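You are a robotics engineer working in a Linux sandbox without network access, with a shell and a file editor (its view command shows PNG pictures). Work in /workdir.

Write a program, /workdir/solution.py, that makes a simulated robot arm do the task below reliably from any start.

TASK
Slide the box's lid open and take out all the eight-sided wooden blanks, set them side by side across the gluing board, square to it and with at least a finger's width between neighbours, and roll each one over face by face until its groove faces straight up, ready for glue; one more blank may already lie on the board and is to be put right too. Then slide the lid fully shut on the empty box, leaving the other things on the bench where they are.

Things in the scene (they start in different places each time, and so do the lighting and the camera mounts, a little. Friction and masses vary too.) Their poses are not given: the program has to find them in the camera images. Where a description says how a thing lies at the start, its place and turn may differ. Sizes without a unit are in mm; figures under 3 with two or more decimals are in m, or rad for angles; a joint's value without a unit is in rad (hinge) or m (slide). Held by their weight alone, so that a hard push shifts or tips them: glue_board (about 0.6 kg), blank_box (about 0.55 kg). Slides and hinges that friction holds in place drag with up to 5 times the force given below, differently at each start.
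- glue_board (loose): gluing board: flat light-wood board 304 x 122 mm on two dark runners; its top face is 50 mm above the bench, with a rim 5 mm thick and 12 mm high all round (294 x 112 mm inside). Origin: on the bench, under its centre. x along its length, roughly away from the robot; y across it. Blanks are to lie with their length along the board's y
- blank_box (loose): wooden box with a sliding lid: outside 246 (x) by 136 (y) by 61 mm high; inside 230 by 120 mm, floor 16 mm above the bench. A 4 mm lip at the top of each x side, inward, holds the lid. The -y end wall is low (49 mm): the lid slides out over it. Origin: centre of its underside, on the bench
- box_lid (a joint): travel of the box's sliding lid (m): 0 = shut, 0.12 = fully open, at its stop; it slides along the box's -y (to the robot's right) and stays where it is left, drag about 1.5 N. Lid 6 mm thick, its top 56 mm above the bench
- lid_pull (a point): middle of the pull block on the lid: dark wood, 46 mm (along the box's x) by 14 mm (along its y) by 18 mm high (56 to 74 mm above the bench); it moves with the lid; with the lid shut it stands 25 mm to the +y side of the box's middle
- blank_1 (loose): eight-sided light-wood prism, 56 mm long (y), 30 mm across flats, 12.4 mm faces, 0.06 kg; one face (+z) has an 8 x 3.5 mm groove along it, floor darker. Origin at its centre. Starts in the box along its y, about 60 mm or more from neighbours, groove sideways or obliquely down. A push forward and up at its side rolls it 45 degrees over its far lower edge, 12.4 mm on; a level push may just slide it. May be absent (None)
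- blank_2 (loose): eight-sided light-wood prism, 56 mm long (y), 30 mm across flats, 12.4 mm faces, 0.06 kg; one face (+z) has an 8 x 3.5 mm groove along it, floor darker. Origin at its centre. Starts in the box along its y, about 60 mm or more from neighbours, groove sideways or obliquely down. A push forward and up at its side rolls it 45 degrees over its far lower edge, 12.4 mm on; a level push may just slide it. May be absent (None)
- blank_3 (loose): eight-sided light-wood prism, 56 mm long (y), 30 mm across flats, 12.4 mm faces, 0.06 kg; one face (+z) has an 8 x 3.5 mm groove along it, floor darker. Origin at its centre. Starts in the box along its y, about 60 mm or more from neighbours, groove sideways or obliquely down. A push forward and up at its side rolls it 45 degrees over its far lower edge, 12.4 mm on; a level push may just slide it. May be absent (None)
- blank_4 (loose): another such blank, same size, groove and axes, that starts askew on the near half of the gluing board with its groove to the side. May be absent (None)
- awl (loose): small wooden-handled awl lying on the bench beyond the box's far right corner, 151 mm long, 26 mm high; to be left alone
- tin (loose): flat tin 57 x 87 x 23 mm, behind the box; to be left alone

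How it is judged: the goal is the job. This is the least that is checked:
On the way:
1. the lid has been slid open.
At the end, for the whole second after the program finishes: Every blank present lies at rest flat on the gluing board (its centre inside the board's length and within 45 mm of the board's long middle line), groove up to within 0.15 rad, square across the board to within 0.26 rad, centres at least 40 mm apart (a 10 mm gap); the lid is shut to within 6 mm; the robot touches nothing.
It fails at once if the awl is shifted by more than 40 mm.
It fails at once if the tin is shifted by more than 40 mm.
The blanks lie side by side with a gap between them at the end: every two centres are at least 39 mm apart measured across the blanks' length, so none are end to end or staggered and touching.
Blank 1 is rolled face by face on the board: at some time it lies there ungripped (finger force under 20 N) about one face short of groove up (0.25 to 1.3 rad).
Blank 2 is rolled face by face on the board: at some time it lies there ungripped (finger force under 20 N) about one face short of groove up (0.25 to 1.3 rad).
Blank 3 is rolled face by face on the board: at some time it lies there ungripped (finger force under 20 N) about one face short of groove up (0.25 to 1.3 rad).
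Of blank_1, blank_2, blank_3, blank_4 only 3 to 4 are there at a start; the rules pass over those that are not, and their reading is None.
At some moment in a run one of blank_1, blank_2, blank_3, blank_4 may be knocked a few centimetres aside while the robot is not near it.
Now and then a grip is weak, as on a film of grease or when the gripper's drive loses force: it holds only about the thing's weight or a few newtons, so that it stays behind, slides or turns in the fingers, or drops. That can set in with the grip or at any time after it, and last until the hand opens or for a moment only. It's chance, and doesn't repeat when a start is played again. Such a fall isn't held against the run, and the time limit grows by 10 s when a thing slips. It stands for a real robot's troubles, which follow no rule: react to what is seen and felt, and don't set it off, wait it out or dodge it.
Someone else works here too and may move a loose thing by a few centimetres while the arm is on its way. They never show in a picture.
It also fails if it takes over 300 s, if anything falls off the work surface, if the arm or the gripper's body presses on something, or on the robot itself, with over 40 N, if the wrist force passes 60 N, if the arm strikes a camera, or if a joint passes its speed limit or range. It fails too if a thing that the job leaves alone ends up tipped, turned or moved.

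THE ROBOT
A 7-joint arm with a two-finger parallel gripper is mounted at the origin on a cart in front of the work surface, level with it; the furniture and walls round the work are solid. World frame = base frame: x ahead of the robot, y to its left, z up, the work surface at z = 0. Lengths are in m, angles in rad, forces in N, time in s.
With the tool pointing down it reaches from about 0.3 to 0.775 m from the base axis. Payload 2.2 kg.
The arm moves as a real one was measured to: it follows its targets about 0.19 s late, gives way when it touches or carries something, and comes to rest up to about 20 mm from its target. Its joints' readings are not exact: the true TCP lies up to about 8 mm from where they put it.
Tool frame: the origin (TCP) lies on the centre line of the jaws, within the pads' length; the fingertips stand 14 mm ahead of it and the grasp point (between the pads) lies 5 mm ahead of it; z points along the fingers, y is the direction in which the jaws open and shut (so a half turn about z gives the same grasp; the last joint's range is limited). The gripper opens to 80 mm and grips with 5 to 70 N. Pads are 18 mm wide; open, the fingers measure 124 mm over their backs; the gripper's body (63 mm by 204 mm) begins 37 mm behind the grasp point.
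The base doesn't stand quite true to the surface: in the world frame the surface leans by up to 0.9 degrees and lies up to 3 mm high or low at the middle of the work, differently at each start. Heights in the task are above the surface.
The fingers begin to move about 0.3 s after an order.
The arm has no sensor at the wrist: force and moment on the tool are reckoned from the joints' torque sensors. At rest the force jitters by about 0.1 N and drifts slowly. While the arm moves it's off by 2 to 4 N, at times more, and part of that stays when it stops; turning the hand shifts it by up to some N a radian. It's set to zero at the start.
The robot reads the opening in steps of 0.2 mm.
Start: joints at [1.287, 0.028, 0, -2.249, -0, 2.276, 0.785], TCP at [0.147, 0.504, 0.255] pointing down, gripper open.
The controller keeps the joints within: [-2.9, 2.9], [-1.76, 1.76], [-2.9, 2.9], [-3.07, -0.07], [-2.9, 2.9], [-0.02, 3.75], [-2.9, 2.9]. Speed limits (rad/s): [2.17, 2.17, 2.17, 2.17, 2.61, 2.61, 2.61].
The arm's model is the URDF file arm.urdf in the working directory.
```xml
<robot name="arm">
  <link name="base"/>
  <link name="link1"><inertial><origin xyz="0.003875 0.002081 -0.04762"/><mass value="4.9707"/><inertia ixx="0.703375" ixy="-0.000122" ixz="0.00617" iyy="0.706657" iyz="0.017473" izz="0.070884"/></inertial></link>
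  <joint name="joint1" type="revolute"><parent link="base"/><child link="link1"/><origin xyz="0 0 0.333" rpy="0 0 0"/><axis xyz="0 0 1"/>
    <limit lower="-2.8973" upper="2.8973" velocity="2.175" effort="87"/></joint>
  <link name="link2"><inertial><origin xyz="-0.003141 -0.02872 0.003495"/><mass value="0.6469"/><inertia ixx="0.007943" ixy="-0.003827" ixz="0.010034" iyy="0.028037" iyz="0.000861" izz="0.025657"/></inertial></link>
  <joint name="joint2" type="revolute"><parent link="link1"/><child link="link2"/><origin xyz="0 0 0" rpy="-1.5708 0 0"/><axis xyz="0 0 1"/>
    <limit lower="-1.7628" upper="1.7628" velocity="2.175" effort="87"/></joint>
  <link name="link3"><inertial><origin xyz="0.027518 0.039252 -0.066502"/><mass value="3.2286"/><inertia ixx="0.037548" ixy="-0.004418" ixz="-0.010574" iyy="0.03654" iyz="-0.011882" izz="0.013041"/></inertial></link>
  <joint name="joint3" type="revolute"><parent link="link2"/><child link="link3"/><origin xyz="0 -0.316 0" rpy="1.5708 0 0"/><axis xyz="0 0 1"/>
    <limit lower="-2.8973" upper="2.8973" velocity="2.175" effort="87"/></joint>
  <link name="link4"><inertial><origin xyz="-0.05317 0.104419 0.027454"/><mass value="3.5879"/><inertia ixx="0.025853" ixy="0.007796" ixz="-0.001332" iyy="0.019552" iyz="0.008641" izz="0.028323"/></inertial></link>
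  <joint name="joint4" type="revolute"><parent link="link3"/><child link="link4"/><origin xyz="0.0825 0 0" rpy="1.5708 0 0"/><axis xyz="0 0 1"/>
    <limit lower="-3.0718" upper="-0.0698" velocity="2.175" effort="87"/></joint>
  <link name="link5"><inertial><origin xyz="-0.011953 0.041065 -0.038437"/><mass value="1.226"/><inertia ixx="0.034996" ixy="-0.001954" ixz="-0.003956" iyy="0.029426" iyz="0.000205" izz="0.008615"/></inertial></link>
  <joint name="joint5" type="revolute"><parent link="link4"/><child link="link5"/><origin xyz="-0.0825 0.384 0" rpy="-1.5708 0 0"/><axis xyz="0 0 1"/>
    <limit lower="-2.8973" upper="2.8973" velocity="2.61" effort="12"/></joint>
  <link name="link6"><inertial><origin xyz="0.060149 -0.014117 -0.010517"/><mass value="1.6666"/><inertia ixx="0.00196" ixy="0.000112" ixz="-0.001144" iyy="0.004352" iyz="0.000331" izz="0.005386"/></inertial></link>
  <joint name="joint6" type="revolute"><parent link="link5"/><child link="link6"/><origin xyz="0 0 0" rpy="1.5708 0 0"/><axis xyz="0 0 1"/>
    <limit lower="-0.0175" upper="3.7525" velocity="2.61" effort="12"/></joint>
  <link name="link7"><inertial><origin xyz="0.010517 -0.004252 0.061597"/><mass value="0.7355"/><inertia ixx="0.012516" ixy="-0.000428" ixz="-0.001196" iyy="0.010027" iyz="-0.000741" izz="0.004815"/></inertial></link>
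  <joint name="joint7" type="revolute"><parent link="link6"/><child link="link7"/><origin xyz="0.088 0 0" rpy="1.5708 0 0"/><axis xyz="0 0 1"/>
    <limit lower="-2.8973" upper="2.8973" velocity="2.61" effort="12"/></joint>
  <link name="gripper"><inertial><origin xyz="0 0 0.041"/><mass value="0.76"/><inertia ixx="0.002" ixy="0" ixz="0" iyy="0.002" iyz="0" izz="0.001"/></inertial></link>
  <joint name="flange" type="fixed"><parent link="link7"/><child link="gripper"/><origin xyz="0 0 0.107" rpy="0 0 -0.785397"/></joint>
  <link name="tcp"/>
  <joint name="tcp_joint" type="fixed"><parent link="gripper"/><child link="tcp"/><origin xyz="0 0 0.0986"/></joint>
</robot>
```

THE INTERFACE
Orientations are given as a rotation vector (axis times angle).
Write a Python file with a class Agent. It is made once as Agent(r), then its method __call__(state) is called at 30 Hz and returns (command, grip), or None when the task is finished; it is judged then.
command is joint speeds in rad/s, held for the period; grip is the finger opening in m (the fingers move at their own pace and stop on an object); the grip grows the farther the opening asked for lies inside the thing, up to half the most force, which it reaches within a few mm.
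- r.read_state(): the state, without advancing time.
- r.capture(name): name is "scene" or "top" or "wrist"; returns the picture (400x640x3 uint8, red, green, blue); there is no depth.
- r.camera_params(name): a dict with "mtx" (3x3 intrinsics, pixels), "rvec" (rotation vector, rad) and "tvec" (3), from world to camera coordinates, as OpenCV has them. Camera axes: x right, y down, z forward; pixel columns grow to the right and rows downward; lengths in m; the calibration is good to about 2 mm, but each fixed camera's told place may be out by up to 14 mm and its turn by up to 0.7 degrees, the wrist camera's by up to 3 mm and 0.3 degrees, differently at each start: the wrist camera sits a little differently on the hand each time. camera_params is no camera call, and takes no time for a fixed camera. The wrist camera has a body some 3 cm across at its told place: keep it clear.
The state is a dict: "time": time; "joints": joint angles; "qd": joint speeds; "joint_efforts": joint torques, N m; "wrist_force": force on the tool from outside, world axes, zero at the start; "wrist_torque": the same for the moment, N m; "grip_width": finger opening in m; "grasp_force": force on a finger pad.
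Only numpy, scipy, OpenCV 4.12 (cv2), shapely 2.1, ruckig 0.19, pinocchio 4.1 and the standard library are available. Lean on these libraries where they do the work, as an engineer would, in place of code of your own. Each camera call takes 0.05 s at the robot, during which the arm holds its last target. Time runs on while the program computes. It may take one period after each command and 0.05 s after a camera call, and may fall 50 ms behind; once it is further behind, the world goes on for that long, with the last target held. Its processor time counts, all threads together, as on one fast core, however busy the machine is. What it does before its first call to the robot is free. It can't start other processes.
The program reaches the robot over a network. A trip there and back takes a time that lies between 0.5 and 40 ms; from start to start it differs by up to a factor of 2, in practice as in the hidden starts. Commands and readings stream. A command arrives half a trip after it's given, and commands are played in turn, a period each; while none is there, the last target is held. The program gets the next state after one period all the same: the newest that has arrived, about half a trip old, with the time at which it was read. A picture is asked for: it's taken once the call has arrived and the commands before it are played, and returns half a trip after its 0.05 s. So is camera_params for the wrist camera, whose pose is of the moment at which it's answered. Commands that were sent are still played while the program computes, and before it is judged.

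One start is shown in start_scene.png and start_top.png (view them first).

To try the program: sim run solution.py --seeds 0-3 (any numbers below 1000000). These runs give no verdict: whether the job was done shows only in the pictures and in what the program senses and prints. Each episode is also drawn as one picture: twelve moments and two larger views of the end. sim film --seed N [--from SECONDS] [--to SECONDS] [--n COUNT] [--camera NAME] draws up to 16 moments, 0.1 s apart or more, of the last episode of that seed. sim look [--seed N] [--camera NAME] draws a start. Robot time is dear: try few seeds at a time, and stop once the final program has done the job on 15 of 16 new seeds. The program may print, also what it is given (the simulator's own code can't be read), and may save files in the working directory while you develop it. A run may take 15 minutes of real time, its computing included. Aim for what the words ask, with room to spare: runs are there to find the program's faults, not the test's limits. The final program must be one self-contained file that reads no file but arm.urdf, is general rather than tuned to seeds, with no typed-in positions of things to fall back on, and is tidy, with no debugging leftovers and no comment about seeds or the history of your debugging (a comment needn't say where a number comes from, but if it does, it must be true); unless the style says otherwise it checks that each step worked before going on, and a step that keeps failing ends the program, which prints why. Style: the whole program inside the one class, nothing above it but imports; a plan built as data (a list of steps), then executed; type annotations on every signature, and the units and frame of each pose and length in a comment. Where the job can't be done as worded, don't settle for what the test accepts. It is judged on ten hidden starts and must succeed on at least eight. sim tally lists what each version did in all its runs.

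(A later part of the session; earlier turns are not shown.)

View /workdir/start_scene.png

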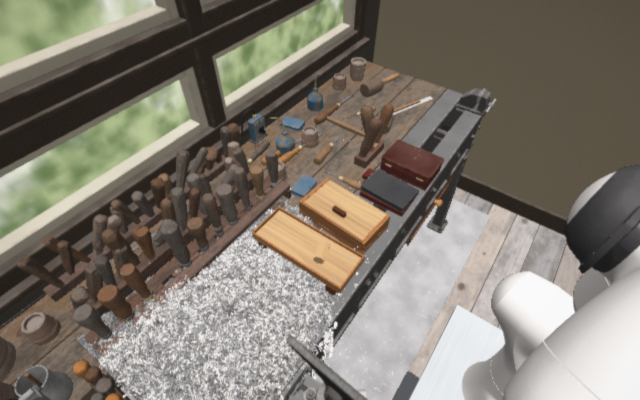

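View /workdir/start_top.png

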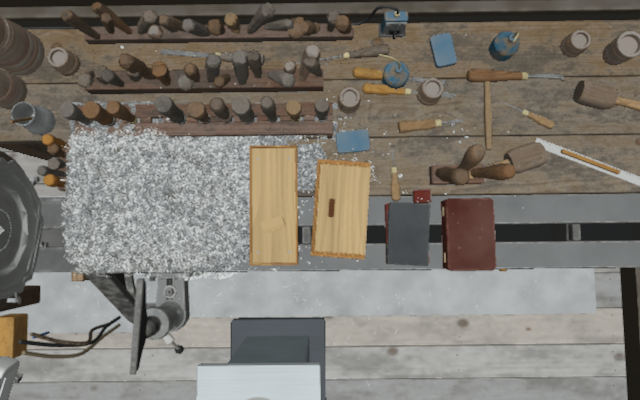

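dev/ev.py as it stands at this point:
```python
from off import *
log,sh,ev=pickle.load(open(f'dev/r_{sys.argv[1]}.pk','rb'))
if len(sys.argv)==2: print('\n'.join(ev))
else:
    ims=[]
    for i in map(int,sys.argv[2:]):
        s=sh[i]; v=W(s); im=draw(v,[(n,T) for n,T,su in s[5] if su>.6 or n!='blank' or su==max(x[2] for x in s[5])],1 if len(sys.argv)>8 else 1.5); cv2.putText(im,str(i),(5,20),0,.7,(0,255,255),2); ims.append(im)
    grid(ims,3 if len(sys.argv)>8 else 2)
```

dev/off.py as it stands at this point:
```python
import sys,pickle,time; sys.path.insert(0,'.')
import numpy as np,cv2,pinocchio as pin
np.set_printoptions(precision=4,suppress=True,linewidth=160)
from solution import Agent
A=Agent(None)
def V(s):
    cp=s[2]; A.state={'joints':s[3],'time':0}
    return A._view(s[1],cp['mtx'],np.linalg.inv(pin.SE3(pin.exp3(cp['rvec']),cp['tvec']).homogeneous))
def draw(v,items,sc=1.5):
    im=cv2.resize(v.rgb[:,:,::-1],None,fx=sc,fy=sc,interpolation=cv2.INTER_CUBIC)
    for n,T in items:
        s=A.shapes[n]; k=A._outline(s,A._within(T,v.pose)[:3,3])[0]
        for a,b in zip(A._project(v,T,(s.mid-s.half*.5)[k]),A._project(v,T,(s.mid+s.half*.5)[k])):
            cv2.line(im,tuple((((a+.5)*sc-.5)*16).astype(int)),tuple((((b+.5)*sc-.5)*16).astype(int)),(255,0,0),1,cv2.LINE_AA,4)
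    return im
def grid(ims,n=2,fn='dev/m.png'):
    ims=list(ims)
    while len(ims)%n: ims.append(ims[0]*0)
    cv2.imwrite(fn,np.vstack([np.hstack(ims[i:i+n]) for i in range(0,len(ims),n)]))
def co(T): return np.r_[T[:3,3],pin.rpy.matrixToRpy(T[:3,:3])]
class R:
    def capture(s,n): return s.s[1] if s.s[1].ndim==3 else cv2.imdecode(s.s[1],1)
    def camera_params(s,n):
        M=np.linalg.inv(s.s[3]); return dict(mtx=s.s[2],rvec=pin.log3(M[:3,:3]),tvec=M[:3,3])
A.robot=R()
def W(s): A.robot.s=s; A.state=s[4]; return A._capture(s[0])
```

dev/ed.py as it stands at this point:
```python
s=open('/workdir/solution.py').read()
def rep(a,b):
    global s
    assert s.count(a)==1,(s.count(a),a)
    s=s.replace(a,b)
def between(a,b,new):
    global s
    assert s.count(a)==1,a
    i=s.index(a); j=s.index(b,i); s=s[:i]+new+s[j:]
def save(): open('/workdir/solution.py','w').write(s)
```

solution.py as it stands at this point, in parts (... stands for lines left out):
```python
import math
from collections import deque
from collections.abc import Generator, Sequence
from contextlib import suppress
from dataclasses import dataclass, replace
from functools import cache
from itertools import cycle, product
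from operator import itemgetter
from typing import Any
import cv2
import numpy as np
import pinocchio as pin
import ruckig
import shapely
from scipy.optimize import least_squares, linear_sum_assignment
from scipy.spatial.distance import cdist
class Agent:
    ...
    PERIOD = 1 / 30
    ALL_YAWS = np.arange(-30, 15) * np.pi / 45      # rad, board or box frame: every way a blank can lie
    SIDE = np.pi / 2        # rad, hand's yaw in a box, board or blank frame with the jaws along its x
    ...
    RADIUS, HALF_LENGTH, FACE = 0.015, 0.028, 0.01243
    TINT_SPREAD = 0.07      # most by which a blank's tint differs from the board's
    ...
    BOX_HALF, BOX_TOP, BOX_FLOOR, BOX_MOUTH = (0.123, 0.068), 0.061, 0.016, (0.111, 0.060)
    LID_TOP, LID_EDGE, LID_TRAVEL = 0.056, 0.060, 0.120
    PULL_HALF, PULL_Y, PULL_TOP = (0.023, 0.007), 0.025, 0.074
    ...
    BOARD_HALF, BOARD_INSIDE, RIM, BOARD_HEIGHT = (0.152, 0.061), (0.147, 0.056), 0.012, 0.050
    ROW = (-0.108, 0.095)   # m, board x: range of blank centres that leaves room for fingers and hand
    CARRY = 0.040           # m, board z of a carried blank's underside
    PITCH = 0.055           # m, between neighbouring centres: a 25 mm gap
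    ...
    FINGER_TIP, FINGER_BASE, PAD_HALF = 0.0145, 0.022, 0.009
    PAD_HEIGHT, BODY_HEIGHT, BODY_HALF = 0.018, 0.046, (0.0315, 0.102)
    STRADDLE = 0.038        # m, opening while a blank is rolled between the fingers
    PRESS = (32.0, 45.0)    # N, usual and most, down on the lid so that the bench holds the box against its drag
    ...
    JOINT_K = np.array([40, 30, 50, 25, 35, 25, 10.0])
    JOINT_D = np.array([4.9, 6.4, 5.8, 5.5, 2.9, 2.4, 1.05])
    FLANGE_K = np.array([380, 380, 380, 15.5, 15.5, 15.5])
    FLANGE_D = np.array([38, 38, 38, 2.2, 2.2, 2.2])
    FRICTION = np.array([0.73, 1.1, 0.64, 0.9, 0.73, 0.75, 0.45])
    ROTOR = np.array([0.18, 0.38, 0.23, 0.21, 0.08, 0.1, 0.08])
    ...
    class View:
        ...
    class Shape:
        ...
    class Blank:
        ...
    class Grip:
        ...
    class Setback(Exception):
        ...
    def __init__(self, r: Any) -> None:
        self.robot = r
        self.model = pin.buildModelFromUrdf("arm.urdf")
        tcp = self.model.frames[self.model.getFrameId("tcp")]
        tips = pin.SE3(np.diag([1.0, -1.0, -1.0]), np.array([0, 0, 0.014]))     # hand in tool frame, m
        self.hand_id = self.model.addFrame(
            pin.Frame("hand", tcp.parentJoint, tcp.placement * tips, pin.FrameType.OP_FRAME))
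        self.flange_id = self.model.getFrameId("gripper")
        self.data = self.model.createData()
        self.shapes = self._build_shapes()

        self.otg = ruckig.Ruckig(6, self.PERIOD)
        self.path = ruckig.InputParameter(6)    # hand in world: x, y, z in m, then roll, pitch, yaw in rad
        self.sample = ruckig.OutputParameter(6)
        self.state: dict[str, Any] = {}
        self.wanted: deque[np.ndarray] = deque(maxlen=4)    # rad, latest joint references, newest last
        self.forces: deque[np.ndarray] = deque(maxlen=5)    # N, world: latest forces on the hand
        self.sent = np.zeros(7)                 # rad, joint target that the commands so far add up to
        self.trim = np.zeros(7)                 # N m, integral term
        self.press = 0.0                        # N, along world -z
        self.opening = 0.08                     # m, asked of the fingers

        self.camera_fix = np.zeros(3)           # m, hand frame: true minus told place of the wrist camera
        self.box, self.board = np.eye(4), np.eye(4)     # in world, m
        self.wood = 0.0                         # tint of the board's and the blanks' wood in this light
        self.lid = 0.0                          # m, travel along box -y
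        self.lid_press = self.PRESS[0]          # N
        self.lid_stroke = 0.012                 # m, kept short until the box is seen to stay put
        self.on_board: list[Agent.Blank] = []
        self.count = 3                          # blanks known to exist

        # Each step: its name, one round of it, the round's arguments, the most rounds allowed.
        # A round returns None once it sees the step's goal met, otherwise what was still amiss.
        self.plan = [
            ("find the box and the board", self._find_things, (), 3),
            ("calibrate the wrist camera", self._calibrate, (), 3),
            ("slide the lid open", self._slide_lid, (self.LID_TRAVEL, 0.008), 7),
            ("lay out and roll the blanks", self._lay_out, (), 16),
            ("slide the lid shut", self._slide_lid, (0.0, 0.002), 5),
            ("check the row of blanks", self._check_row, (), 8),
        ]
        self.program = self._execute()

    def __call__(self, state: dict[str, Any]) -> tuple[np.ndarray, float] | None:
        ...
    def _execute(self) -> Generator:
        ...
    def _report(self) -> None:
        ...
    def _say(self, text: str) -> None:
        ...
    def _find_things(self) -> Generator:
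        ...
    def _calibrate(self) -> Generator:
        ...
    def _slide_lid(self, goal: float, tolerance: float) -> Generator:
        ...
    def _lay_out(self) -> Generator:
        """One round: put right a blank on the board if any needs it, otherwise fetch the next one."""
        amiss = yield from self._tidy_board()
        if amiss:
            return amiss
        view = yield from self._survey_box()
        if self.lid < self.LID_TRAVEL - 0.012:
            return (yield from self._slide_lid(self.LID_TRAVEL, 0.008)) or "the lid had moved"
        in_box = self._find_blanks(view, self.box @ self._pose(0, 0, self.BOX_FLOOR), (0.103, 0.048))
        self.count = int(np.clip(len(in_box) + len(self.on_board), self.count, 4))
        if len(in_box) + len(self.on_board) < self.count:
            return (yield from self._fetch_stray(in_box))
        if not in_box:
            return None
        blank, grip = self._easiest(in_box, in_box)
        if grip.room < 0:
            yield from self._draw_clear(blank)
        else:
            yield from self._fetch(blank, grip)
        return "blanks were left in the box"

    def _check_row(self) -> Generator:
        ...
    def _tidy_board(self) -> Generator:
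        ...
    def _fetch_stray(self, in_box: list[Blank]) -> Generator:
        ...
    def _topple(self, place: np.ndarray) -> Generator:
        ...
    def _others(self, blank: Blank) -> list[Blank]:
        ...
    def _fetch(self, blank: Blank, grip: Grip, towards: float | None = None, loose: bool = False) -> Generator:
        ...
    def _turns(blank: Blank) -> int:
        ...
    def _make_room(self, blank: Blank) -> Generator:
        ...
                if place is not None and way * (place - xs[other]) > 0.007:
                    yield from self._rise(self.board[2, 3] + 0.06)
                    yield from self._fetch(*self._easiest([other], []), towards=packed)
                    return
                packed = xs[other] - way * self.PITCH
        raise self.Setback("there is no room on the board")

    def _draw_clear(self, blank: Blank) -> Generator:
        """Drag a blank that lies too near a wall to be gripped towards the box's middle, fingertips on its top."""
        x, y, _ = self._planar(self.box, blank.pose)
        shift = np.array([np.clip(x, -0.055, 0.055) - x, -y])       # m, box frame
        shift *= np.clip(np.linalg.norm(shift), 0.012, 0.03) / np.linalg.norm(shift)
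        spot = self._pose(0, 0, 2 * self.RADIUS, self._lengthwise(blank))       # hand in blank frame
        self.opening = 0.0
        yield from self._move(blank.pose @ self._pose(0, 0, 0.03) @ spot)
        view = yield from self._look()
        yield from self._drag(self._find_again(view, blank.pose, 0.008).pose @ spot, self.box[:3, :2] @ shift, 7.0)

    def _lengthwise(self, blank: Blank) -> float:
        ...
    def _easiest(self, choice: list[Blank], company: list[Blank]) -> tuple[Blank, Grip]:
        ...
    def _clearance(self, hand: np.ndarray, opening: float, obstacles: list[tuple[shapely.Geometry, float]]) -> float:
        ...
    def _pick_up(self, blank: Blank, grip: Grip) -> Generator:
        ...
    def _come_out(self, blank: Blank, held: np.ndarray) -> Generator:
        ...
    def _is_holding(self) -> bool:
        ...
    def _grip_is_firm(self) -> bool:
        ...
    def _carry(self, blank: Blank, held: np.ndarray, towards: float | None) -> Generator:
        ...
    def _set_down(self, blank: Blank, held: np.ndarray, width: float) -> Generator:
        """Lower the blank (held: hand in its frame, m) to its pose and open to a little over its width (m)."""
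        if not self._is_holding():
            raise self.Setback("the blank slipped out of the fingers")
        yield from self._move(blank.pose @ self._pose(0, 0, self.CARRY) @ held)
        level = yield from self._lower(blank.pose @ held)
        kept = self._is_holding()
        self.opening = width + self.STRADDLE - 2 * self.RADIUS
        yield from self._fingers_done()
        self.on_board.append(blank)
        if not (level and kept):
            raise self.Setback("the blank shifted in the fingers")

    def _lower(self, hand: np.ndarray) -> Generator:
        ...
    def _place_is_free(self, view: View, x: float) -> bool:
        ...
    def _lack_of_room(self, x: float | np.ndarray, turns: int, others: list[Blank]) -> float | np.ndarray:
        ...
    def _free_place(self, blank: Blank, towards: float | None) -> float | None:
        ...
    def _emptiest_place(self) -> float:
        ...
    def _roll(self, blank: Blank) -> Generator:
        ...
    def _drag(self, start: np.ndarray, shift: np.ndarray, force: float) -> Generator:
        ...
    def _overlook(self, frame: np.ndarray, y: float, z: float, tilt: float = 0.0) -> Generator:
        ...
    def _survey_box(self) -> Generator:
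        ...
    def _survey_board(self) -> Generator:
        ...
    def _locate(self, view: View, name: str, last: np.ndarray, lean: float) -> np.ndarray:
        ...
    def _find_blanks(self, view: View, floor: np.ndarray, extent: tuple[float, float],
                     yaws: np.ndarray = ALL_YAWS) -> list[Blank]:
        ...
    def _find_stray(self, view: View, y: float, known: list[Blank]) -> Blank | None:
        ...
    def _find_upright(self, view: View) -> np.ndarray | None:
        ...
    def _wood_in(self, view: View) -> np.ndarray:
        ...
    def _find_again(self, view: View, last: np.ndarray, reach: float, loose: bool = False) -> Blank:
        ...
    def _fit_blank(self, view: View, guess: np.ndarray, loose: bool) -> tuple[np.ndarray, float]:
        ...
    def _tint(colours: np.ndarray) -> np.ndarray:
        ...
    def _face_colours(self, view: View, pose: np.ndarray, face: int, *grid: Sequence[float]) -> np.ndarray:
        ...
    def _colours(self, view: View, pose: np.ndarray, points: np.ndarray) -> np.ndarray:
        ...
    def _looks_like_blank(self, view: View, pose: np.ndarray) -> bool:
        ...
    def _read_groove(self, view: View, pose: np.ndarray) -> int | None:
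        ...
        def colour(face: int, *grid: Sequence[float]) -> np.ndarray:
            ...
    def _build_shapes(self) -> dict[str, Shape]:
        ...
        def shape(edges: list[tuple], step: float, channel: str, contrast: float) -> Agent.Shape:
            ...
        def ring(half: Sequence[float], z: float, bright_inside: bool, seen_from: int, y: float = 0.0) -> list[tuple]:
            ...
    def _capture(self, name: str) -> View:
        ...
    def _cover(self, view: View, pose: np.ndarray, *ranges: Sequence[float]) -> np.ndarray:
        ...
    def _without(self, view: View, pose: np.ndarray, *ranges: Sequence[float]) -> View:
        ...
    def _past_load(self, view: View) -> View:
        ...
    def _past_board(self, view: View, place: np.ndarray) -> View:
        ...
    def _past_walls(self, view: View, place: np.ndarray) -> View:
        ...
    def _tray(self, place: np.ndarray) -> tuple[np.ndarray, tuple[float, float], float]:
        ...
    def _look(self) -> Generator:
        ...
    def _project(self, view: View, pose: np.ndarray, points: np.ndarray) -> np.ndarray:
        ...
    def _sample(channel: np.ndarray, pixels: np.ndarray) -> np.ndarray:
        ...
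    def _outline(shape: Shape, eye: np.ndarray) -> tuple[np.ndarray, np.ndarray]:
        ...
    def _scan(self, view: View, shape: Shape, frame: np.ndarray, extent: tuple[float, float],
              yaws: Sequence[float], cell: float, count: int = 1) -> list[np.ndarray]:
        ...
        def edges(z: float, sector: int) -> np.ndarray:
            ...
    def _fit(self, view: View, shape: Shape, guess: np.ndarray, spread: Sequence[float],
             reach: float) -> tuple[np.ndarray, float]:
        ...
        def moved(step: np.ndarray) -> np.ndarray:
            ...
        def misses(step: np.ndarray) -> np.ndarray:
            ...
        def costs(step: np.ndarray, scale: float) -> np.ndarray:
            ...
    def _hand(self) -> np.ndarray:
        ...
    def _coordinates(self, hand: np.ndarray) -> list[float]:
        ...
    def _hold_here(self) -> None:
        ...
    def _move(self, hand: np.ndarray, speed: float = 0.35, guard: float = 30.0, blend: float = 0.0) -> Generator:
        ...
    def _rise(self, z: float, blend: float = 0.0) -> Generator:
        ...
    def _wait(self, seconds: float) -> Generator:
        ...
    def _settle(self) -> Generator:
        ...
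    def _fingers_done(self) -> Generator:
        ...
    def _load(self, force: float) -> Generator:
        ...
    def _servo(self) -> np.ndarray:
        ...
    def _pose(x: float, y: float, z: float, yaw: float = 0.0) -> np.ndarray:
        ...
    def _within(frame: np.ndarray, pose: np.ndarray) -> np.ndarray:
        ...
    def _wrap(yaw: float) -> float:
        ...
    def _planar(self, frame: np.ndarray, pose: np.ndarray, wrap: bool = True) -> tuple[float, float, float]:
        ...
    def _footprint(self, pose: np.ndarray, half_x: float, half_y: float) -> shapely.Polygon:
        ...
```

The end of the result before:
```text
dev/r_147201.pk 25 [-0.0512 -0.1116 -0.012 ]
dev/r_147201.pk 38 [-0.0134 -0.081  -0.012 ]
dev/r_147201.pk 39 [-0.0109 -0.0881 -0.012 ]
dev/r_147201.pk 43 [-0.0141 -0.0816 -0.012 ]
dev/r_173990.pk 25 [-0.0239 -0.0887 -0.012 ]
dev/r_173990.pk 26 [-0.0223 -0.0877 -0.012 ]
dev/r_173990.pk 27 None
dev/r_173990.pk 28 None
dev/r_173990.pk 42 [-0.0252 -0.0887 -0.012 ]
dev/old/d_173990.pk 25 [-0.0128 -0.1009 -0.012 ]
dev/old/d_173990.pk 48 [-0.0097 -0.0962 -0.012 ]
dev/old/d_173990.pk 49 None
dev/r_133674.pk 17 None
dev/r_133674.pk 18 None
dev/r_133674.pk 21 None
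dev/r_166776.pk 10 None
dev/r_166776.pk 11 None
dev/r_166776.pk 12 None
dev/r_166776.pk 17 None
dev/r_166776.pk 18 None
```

```bash
cd /workdir && cp dev/r_147201.pk dev/old/d_147201.pk; cp dev/r_173990.pk dev/old/d2_173990.pk; sed -i 's/st\[.time.\]>230/st["time"]>280/' dev/wrap.txt; cat solution.py dev/wrap.txt dev/drop.txt > dev/dbg2.py; sim run dev/dbg2.py --seeds 9,12; for t in 147201 173990; do python dev/ev.py $t | grep -n "SAY\|load 7" ; done
```

```text
seed 9: ran (219.35 s, 14.65 s of it while the program computed)
  peaks (forces smoothed over 0.04 s; joint_speed as a share of its limit): {'wrist_N': 38.17, 'joint_speed': 0.53}; upsets: ['blank_4 knocked at 43.8 s']
  printed:
    tag 147201
    [  0.0 s] done: find the box and the board
    [  7.1 s] done: calibrate the wrist camera
    [ 27.8 s] done: slide the lid open
    drop at 62.2
    [ 63.2 s] lay out and roll the blanks: the blank slipped out of the fingers
    [ 75.1 s] lay out and roll the blanks: the grip did not hold
    drop at 101.8
    [103.2 s] lay out and roll the blanks: the blank slipped out of the fingers
    drop at 112.4
    [113.7 s] lay out and roll the blanks: the blank slipped out of the fingers
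    [168.4 s] lay out and roll the blanks: the grip did not hold
    [186.4 s] lay out and roll the blanks: the blank must be set down afresh before it can roll on
    [203.2 s] done: lay out and roll the blanks
    [214.9 s] done: slide the lid shut
    [216.8 s] done: check the row of blanks
    [216.8 s] the lid is 0.0 mm from shut
    [216.8 s] blank at (30, -1) mm on the board, -0.00 rad askew, groove 0 faces from up
    [216.8 s] blank at (84, 0) mm on the board, 0.00 rad askew, groove 0 faces from up
    [216.8 s] blank at (-106, -3) mm on the board, -0.00 rad askew, groove 0 faces from up
    [216.8 s] blank at (-48, -2) mm on the board, 0.04 rad askew, groove 0 faces from up
    rolls ['-2@69', '-1@81', '0@93', '1@-95', '0@-108', '2@-27', '1@-38', '0@-50', '0@81', '1@95', '0@83', '-3@7', '-2@18', '-1@29', '-1@16', '0@29']
    fix [ 1.6662  2.2262 -0.2442] lid 0.0 final [([30.27, -0.83, -0.0], 0), ([84.45, 0.5, 0.0], 0), ([-106.01, -2.67, -0.0], 0), ([-47.8, -2.12, 0.04], 0)]
seed 12: ran (236.22 s, 45.44 s of it while the program computed)
  peaks (forces smoothed over 0.04 s; joint_speed as a share of its limit): {'wrist_N': 35.81, 'joint_speed': 0.52}; upsets: ['blank_2 knocked at 16.7 s']
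  printed:
    tag 173990
    [  0.0 s] done: find the box and the board
    [  7.1 s] done: calibrate the wrist camera
    [ 27.6 s] done: slide the lid open
    drop at 52.1
    [ 53.6 s] lay out and roll the blanks: the blank slipped out of the fingers
    drop at 62.8
    [ 64.0 s] lay out and roll the blanks: the blank slipped out of the fingers
    [124.1 s] lay out and roll the blanks: a blank is missing
    [139.0 s] lay out and roll the blanks: a blank is missing
    [153.9 s] lay out and roll the blanks: a blank is missing
    [171.4 s] lay out and roll the blanks: the blank is not where it was
    [185.8 s] lay out and roll the blanks: a blank is missing
    [200.8 s] lay out and roll the blanks: a blank is missing
    [215.8 s] lay out and roll the blanks: the blank is not where it was
    [234.2 s] lay out and roll the blanks: the blank is not where it was
    rolls ['-2@69', '-1@82', '0@94', '0@28', '1@40', '0@28']
    fix [ 0.5004  0.8568 -1.2754] lid 118.3 final [([95.56, -1.0, -0.01], 0), ([28.98, -1.13, -0.0], 0)]
seed 9 drawn, picture: /workdir/pics/film_35_9.png
seed 12 drawn, picture: /workdir/pics/film_35_12.png
2 run
1:0.0 SAY done: find the box and the board
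8:7.1 SAY done: calibrate the wrist camera
23:27.8 SAY done: slide the lid open
42:63.2 SAY lay out and roll the blanks: the blank slipped out of the fingers
50:75.1 SAY lay out and roll the blanks: the grip did not hold
69:103.2 SAY lay out and roll the blanks: the blank slipped out of the fingers
78:113.7 SAY lay out and roll the blanks: the blank slipped out of the fingers
120:168.4 SAY lay out and roll the blanks: the grip did not hold
133:186.4 SAY lay out and roll the blanks: the blank must be set down afresh before it can roll on
150:203.2 SAY done: lay out and roll the blanks
158:214.9 SAY done: slide the lid shut
164:216.8 SAY done: check the row of blanks
165:216.8 SAY the lid is 0.0 mm from shut
166:216.8 SAY blank at (30, -1) mm on the board, -0.00 rad askew, groove 0 faces from up
167:216.8 SAY blank at (84, 0) mm on the board, 0.00 rad askew, groove 0 faces from up
168:216.8 SAY blank at (-106, -3) mm on the board, -0.00 rad askew, groove 0 faces from up
169:216.8 SAY blank at (-48, -2) mm on the board, 0.04 rad askew, groove 0 faces from up
1:0.0 SAY done: find the box and the board
8:7.1 SAY done: calibrate the wrist camera
23:27.6 SAY done: slide the lid open
39:53.6 SAY lay out and roll the blanks: the blank slipped out of the fingers
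48:64.0 SAY lay out and roll the blanks: the blank slipped out of the fingers
68:92.8 load 7.0 [80.5725 -5.2831 46.2094] [-4.1067  2.0319 10.2515]
78:105.8 load 7.0 [70.5542 -3.0126 46.1581] [-5.9897  0.9889 11.1542]
86:124.1 SAY lay out and roll the blanks: a blank is missing
93:139.0 SAY lay out and roll the blanks: a blank is missing
100:153.9 SAY lay out and roll the blanks: a blank is missing
107:171.4 SAY lay out and roll the blanks: the blank is not where it was
114:185.8 SAY lay out and roll the blanks: a blank is missing
121:200.8 SAY lay out and roll the blanks: a blank is missing
128:215.8 SAY lay out and roll the blanks: the blank is not where it was
135:234.2 SAY lay out and roll the blanks: the blank is not where it was
```

```bash
cd /workdir && python dev/ev.py 173990 | awk '$1>62 && $1<140' | cut -c1-130; python dev/ev.py 173990 33 34 36 37 39 40
```

View /workdir/dev/m.png

```text
64.0 SAY lay out and roll the blanks: the blank slipped out of the fingers
65.5 #23 board [ 0.554   0.0203  0.0533 -0.0186 -0.0191 -0.0639] 1.00
65.5 #23   blank(board) [ 0.0957 -0.0009  0.     -0.0072] groove 0 [0.92] hand [-96.5876  54.7091 178.7908]
67.8 #24 box [ 0.5317 -0.2189  0.0029 -0.0212 -0.0191 -0.0654] 1.00
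67.8 #24 lid [ 0.5242 -0.3369  0.0055 -0.0212 -0.0191 -0.0654] 1.00
67.8 #24   blank(board) [ 0.0326 -0.2307 -0.0387 -0.2178] groove None [1.] hand [-36.7052 -21.7534 213.7684]
67.8 #24   blank(board) [ 0.0706 -0.2461 -0.0386 -0.1275] groove None [0.96] hand [-78.1493  -7.8943 213.7684]
71.7 #26   blank(board) [-0.0967 -0.1249 -0.052   0.1306] groove 0 [] hand [-0.4306 -4.0407 76.5628]
76.5 #27 board [ 0.5541  0.0218  0.0524 -0.0187 -0.019  -0.06  ] 1.00
78.9 #28   blank(board) [ 0.0278  0.0005 -0.0013 -0.0037] groove 0 [1.] hand [ 0.1826 -0.5793  8.854 ]
81.0 #29   blank(board) [ 0.0404  0.0001 -0.0014 -0.0071] groove 1 [1.] hand [-0.524   0.3173 23.23  ]
83.2 #30   blank(board) [ 0.0279  0.0005 -0.0013 -0.001 ] groove 0 [1.] hand [ 0.1011 -0.4754 22.6833]
85.1 #31 board [ 0.5542  0.0204  0.0532 -0.0193 -0.0155 -0.0658] 1.00
85.1 #31   blank(board) [ 0.0955 -0.001   0.     -0.0045] groove 0 [0.91] hand [-96.6446  54.8091 178.9233]
85.1 #31   blank(board) [ 0.0289 -0.0011  0.     -0.0028] groove 0 [0.88] hand [-29.9928  55.3024 178.9233]
87.4 #32 box [ 0.5317 -0.219   0.0029 -0.0213 -0.0154 -0.0643] 1.00
87.4 #32 lid [ 0.5242 -0.3371  0.0055 -0.0213 -0.0154 -0.0643] 1.00
87.4 #32   blank(board) [ 0.033  -0.2307 -0.0388 -0.2176] groove None [1.] hand [-36.8992 -21.4059 214.0824]
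87.4 #32   blank(board) [ 0.071  -0.2462 -0.0387 -0.1262] groove None [0.96] hand [-78.3885  -7.4109 214.0824]
90.5 #33   blank(board) [ 0.0738 -0.2448 -0.0372 -0.1198] groove None [1.] hand [-2.4439 -1.4812 57.8746]
92.8 load 7.0 [80.5725 -5.2831 46.2094] [-4.1067  2.0319 10.2515]
95.0 load 0.0 [57.0355 -0.8854 46.1545] [-2.0699  0.6336  2.5819]
98.0 #34 board [ 0.554   0.0205  0.0528 -0.0198 -0.0169 -0.0643] 1.00
98.0 #34   blank(board) [ 0.029  -0.0011  0.     -0.0042] groove 0 [1.] hand [-28.7102  54.2148 180.0215]
98.0 #34   blank(board) [ 0.0956 -0.001  -0.     -0.0076] groove 0 [0.92] hand [-95.4702  53.4641 180.0215]
100.4 #35 box [ 0.5318 -0.2188  0.0028 -0.0207 -0.017  -0.0645] 1.00
100.4 #35 lid [ 0.5231 -0.337   0.0053 -0.0207 -0.017  -0.0645] 1.00
100.4 #35   blank(board) [ 0.0309 -0.2304 -0.0386 -0.1388] groove None [0.95] hand [-36.5398 -18.7693 214.2261]
100.4 #35   blank(board) [ 0.0608 -0.2439 -0.0386 -0.137 ] groove None [0.76] hand [-68.0746  -9.4693 214.2261]
103.5 #36   blank(board) [ 0.0635 -0.2426 -0.0373 -0.1251] groove None [0.96] hand [-3.0208 -1.3706 58.0636]
105.8 load 7.0 [70.5542 -3.0126 46.1581] [-5.9897  0.9889 11.1542]
107.8 load 0.0 [58.0566 -1.273  48.4741] [-1.9646  1.7389  1.1783]
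110.7 #37 board [ 0.5539  0.0206  0.0528 -0.0203 -0.0183 -0.0636] 1.00
110.7 #37   blank(board) [ 0.0957 -0.0011  0.     -0.0086] groove 0 [0.92] hand [-95.8014  53.4734 179.7369]
110.7 #37   blank(board) [ 0.0292 -0.0012 -0.     -0.0042] groove 0 [0.88] hand [-29.0629  54.2703 179.7369]
113.2 #38 box [ 0.5318 -0.2188  0.0028 -0.0213 -0.0183 -0.0649] 1.00
113.2 #38 lid [ 0.5231 -0.3369  0.0053 -0.0213 -0.0183 -0.0649] 1.00
113.2 #38   blank(board) [ 0.0243 -0.2297 -0.0388 -0.1395] groove None [0.95] hand [-29.9776 -18.5244 214.1429]
124.1 SAY lay out and roll the blanks: a blank is missing
126.4 #43 board [ 0.5539  0.0201  0.053  -0.0208 -0.0188 -0.0639] 1.00
126.4 #43   blank(board) [ 0.0957 -0.001   0.     -0.0072] groove 0 [0.96] hand [-96.3866  55.878  179.715 ]
126.4 #43   blank(board) [ 0.0292 -0.0011  0.     -0.0044] groove 0 [0.88] hand [-29.7407  56.5835 179.715 ]
128.8 #44 box [ 0.5317 -0.2188  0.003  -0.0214 -0.0188 -0.0646] 1.00
128.8 #44 lid [ 0.524  -0.337   0.0055 -0.0214 -0.0188 -0.0646] 1.00
128.8 #44   blank(board) [ 0.0241 -0.2292 -0.0389 -0.1361] groove None [0.91] hand [-29.5192 -18.1401 213.8602]
139.0 SAY lay out and roll the blanks: a blank is missing
```

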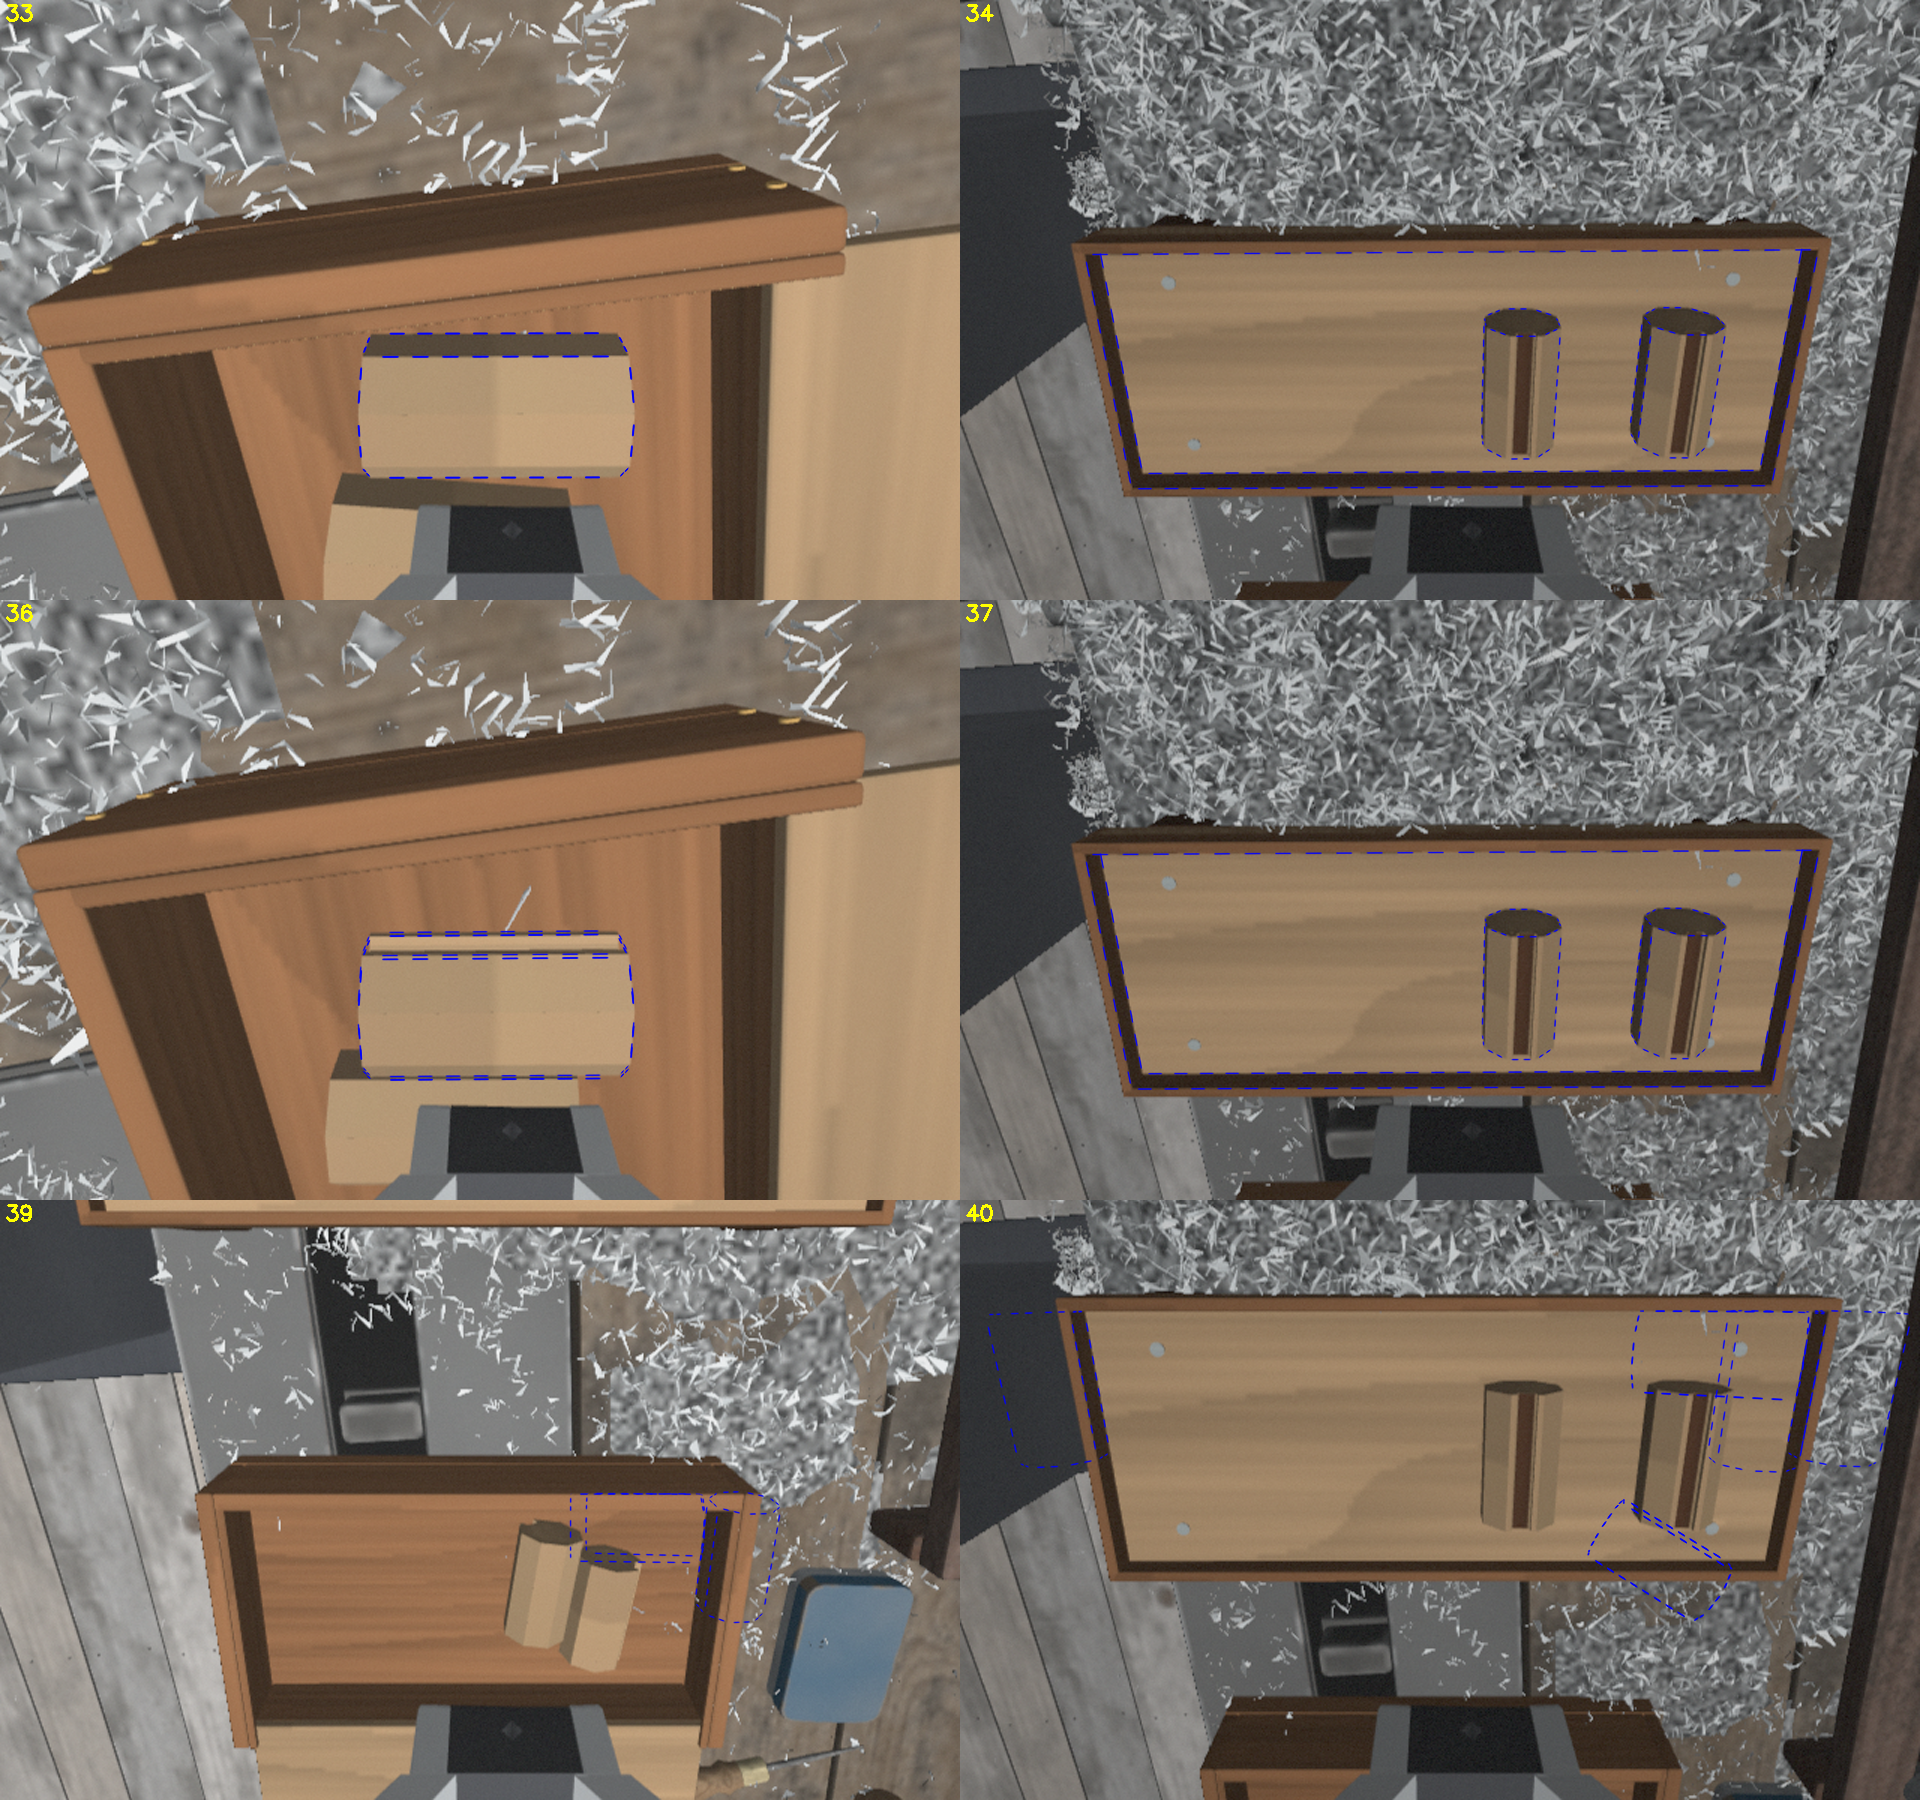

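```bash
cd /workdir && cat > dev/t13.py <<'E'
from off import *
log,sh,ev=pickle.load(open('dev/r_173990.pk','rb'))
for j in (32,35,38):
  v=W(sh[j-1]); A.board=sh[j-1][5][0][1]; A.wood=.38; A.box=sh[j][5][0][1]; A.on_board=A._find_blanks(v,A.board,(.135,.044)); A.lid=.118
  v=W(sh[j]); ib=A._find_blanks(v,A.box@A._pose(0,0,.016),(.103,.048))
  for b in ib:
    t=time.time(); g=A._easiest([b],ib)[1]; print(j,np.round(A._planar(A.box,b.pose),4),co(g.hand),g.width,g.opening,g.room,g.merit,time.time()-t)
E
python dev/t13.py; grep -n "def _easiest" -A42 solution.py
```

```text
32 [ 0.0405  0.0085 -0.2191] [ 0.     0.     0.019  0.    -0.     0.   ] 0.056 0.061 -0.0003941338152844005 -0.006576535261137602 0.11811304092407227
32 [ 0.0785 -0.007  -0.1277] [ 0.     0.     0.008  0.    -0.     0.   ] 0.056 0.061 -0.00107932452869168 -0.007483964781433387 0.09916234016418457
35 [ 0.0384  0.0088 -0.1386] [ 0.     0.     0.019  0.    -0.     0.   ] 0.056 0.061 -0.0008698847868187123 -0.00847953914727485 0.10514640808105469
35 [ 0.0684 -0.0046 -0.1368] [ 0.     0.     0.008  0.    -0.     0.   ] 0.056 0.061 0.0001369459450391693 -0.0030297207216274974 0.10654878616333008
38 [ 0.0319  0.0096 -0.1382] [ 0.      0.      0.008   0.     -0.      1.5708] 0.03 0.041999999999999996 0.0352309354392066 0.005666666666666667 0.10300636291503906
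383:    def _easiest(self, choice: list[Blank], company: list[Blank]) -> tuple[Blank, Grip]:
384-        """The blank of choice with the best grip, given the box, the board, the blanks on it and company."""
385-        box_walls = self._footprint(self.box, *self.BOX_HALF).difference(self._footprint(self.box, *self.BOX_MOUTH))
386-        lid = self._footprint(self.box @ self._pose(0, -self.lid - 0.004, 0), self.BOX_MOUTH[0], 0.064)
387-        pull = self._footprint(self.box @ self._pose(0, self.PULL_Y - self.lid, 0), *self.PULL_HALF)
388-        board = self._footprint(self.board, *self.BOARD_HALF)
389-        fixtures = [    # outline and top, m, board frame
390-            (board, 0.0), (board.difference(self._footprint(self.board, *self.BOARD_INSIDE)), self.RIM),
391-            (box_walls, self.BOX_TOP - self.BOARD_HEIGHT), (lid, self.LID_TOP - self.BOARD_HEIGHT),
392-            (pull, self.PULL_TOP - self.BOARD_HEIGHT)]
393-        options = []
394-        for blank in choice:
395-            obstacles = fixtures + [(self._footprint(other.pose, self.RADIUS, self.HALF_LENGTH),
396-                                     self._within(self.board, other.pose)[2, 3] + 0.024)
397-                                    for other in company + self.on_board if other is not blank]
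398-            ways = [(2 * self.RADIUS, self.SIDE, along, abs(along) / 6) for along in (0, 0.008, -0.008, 0.016, -0.016)]
399-            ways.append((2 * self.HALF_LENGTH, self._lengthwise(blank), 0, 0.0035))
400-            for (width, yaw, along, cost), spare, z in product(ways, (0.012, 0.008, 0.005), (0.008, 0.015, 0.019)):
401-                if z > 0.015 and yaw == self.SIDE:
402-                    continue        # the pads would barely reach the side faces
403-                hand = self._pose(0, along, z, yaw)
404-                room = self._clearance(blank.pose @ hand, width + spare, obstacles)
405-                merit = min(room, 0.003) + min(room, 0) * 3 - cost + spare / 3 - z / 6
406-                options.append((blank, self.Grip(hand, width, width + spare, room, merit)))
407-        return options[int(np.argmax([grip.merit for _, grip in options]))]
408-
409-    def _clearance(self, hand: np.ndarray, opening: float, obstacles: list[tuple[shapely.Geometry, float]]) -> float:
410-        """Gap (m, negative for an overlap) from the hand (world, m) to obstacles (outline and top, m, board frame)."""
411-        parts = [(self._footprint(hand, *self.BODY_HALF), self.BODY_HEIGHT)]       # outline, height above the tips
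412-        for thick, rise in ((self.FINGER_TIP, 0), (self.FINGER_BASE, self.PAD_HEIGHT + 0.005)):
413-            for side in (-1, 1):
414-                finger = hand @ self._pose(0, side * (opening + thick) / 2, 0)
415-                parts.append((self._footprint(finger, self.PAD_HALF, thick / 2), rise))
416-        tips = self._within(self.board, hand)[2, 3]
417-        return min((part.distance(outline) - part.intersection(outline).area / (2 * self.PAD_HALF)
418-                    for (part, rise), (outline, top) in product(parts, obstacles) if tips + rise < top + 0.0015),
419-                   default=np.inf)
420-
421-    def _pick_up(self, blank: Blank, grip: Grip) -> Generator:
422-        """Close the fingers and lift the blank to carrying height; return the hand's pose in the blank frame (m)."""
423-        self.opening = grip.width - 0.008
424-        yield from self._fingers_done()
425-        held = grip.hand.copy()
```

```bash
cd /workdir && cat > dev/e19.py <<'E'
from ed import *
rep('''        if len(in_box) + len(self.on_board) < self.count:
            return (yield from self._fetch_stray(in_box))
''','''        if len(in_box) + len(self.on_board) < self.count and (self.fumbled or not in_box):
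            self.fumbled = False
            return (yield from self._fetch_stray(in_box))
''')
rep('''        if grip.room < 0:
            yield from self._draw_clear(blank)''','''        if grip.room < -0.0005:
            yield from self._draw_clear(in_box)''')
rep('''        self.count = 3                          # blanks known to exist
''','''        self.count = 3                          # blanks known to exist
        self.fumbled = False                    # a blank has slipped since the last search for one
''')
rep('''        if not self._is_holding():
            raise self.Setback("the blank slipped''','''        if not self._is_holding():
            self.fumbled = True
            raise self.Setback("the blank slipped''')
rep('''        if not (level and kept):
''','''        if not (level and kept):
            self.fumbled = True
''')
between('''    def _draw_clear(''','''        spot = self._pose(0, 0, 2 * self.RADIUS''','''    def _draw_clear(self, in_box: list[Blank]) -> Generator:
        """With the fingertips on its top, drag one of the blanks in the box to where there is room to grip it."""
        options = []
        for blank, heading in product(in_box, np.arange(8) * np.pi / 4):
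            shift = self.box[:3, :2] @ (0.024 * np.cos(heading), 0.024 * np.sin(heading))       # m, world
            moved = self.Blank(self._pose(*shift) @ blank.pose, None)
            others = [other for other in in_box if other is not blank]
            free = self._footprint(self.box, *self.BOX_MOUTH).difference(shapely.union_all(
                [self._footprint(other.pose, self.RADIUS, self.HALF_LENGTH) for other in others]))
            blocked = self._footprint(moved.pose, self.RADIUS, self.HALF_LENGTH).difference(free).area      # m^2
            grip = self._easiest([moved], others)[1]
            options.append((grip.merit + min(grip.room, 0.02) / 10 - blocked / 0.02, blank, shift))
        _, blank, shift = max(options, key=itemgetter(0))
''')
rep('''.pose @ spot, self.box[:3, :2] @ shift, 7.0)''','''.pose @ spot, shift, 7.0)''')
rep('''self._lay_out, (), 16)''','''self._lay_out, (), 18)''')
save()
E
cd dev && python e19.py; cd ..; cat > dev/t14.py <<'E'
from off import *
A.board=A._pose(.55,0,.05); A.box=A._pose(.55,-.22,0); A.lid=.118; A.on_board=[]
def nop(*a): yield
def look(): 
    yield
A._move=nop; A._look=look; A._find_again=lambda v,p,r: A.Blank(p,None)
for cfg in ([(.0405,.0085,-.22),(.0785,-.007,-.13)],[(.098,.03,0)],[(.098,.03,0),(.066,.03,0)],[(-.098,-.03,0),(-.066,-.025,0.1),(-.033,.02,0)],[(0,.03,0),(.032,.03,0),(-.032,.03,0)],[(0.08,.04,1.5)]):
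    ib=[A.Blank(A.box@A._pose(x,y,.016,w),None) for x,y,w in cfg]
    for k in range(4):
        b,g=A._easiest(ib,ib); print(' ',[tuple(np.round(A._planar(A.box,b.pose)[:2],3).tolist()) for b in ib],'room %.4f'%g.room,g.width)
        if g.room>-.0005: break
        def drag(st,shift,f):
            b=min(ib,key=lambda b:np.linalg.norm(b.pose[:2,3]-st[:2,3])); b.pose=A._pose(*(shift*[.5,1,1]))@b.pose; yield
        A._drag=drag; t=time.time(); list(A._draw_clear(ib))
    print('%.1f s'%(time.time()-t))
E
python dev/t14.py
```

```text
  [(0.04, 0.009), (0.079, -0.007)] room -0.0000 0.056
Traceback (most recent call last):
  File "/workdir/dev/t14.py", line 15, in <module>
    print('%.1f s'%(time.time()-t))
                                ^
NameError: name 't' is not defined
```

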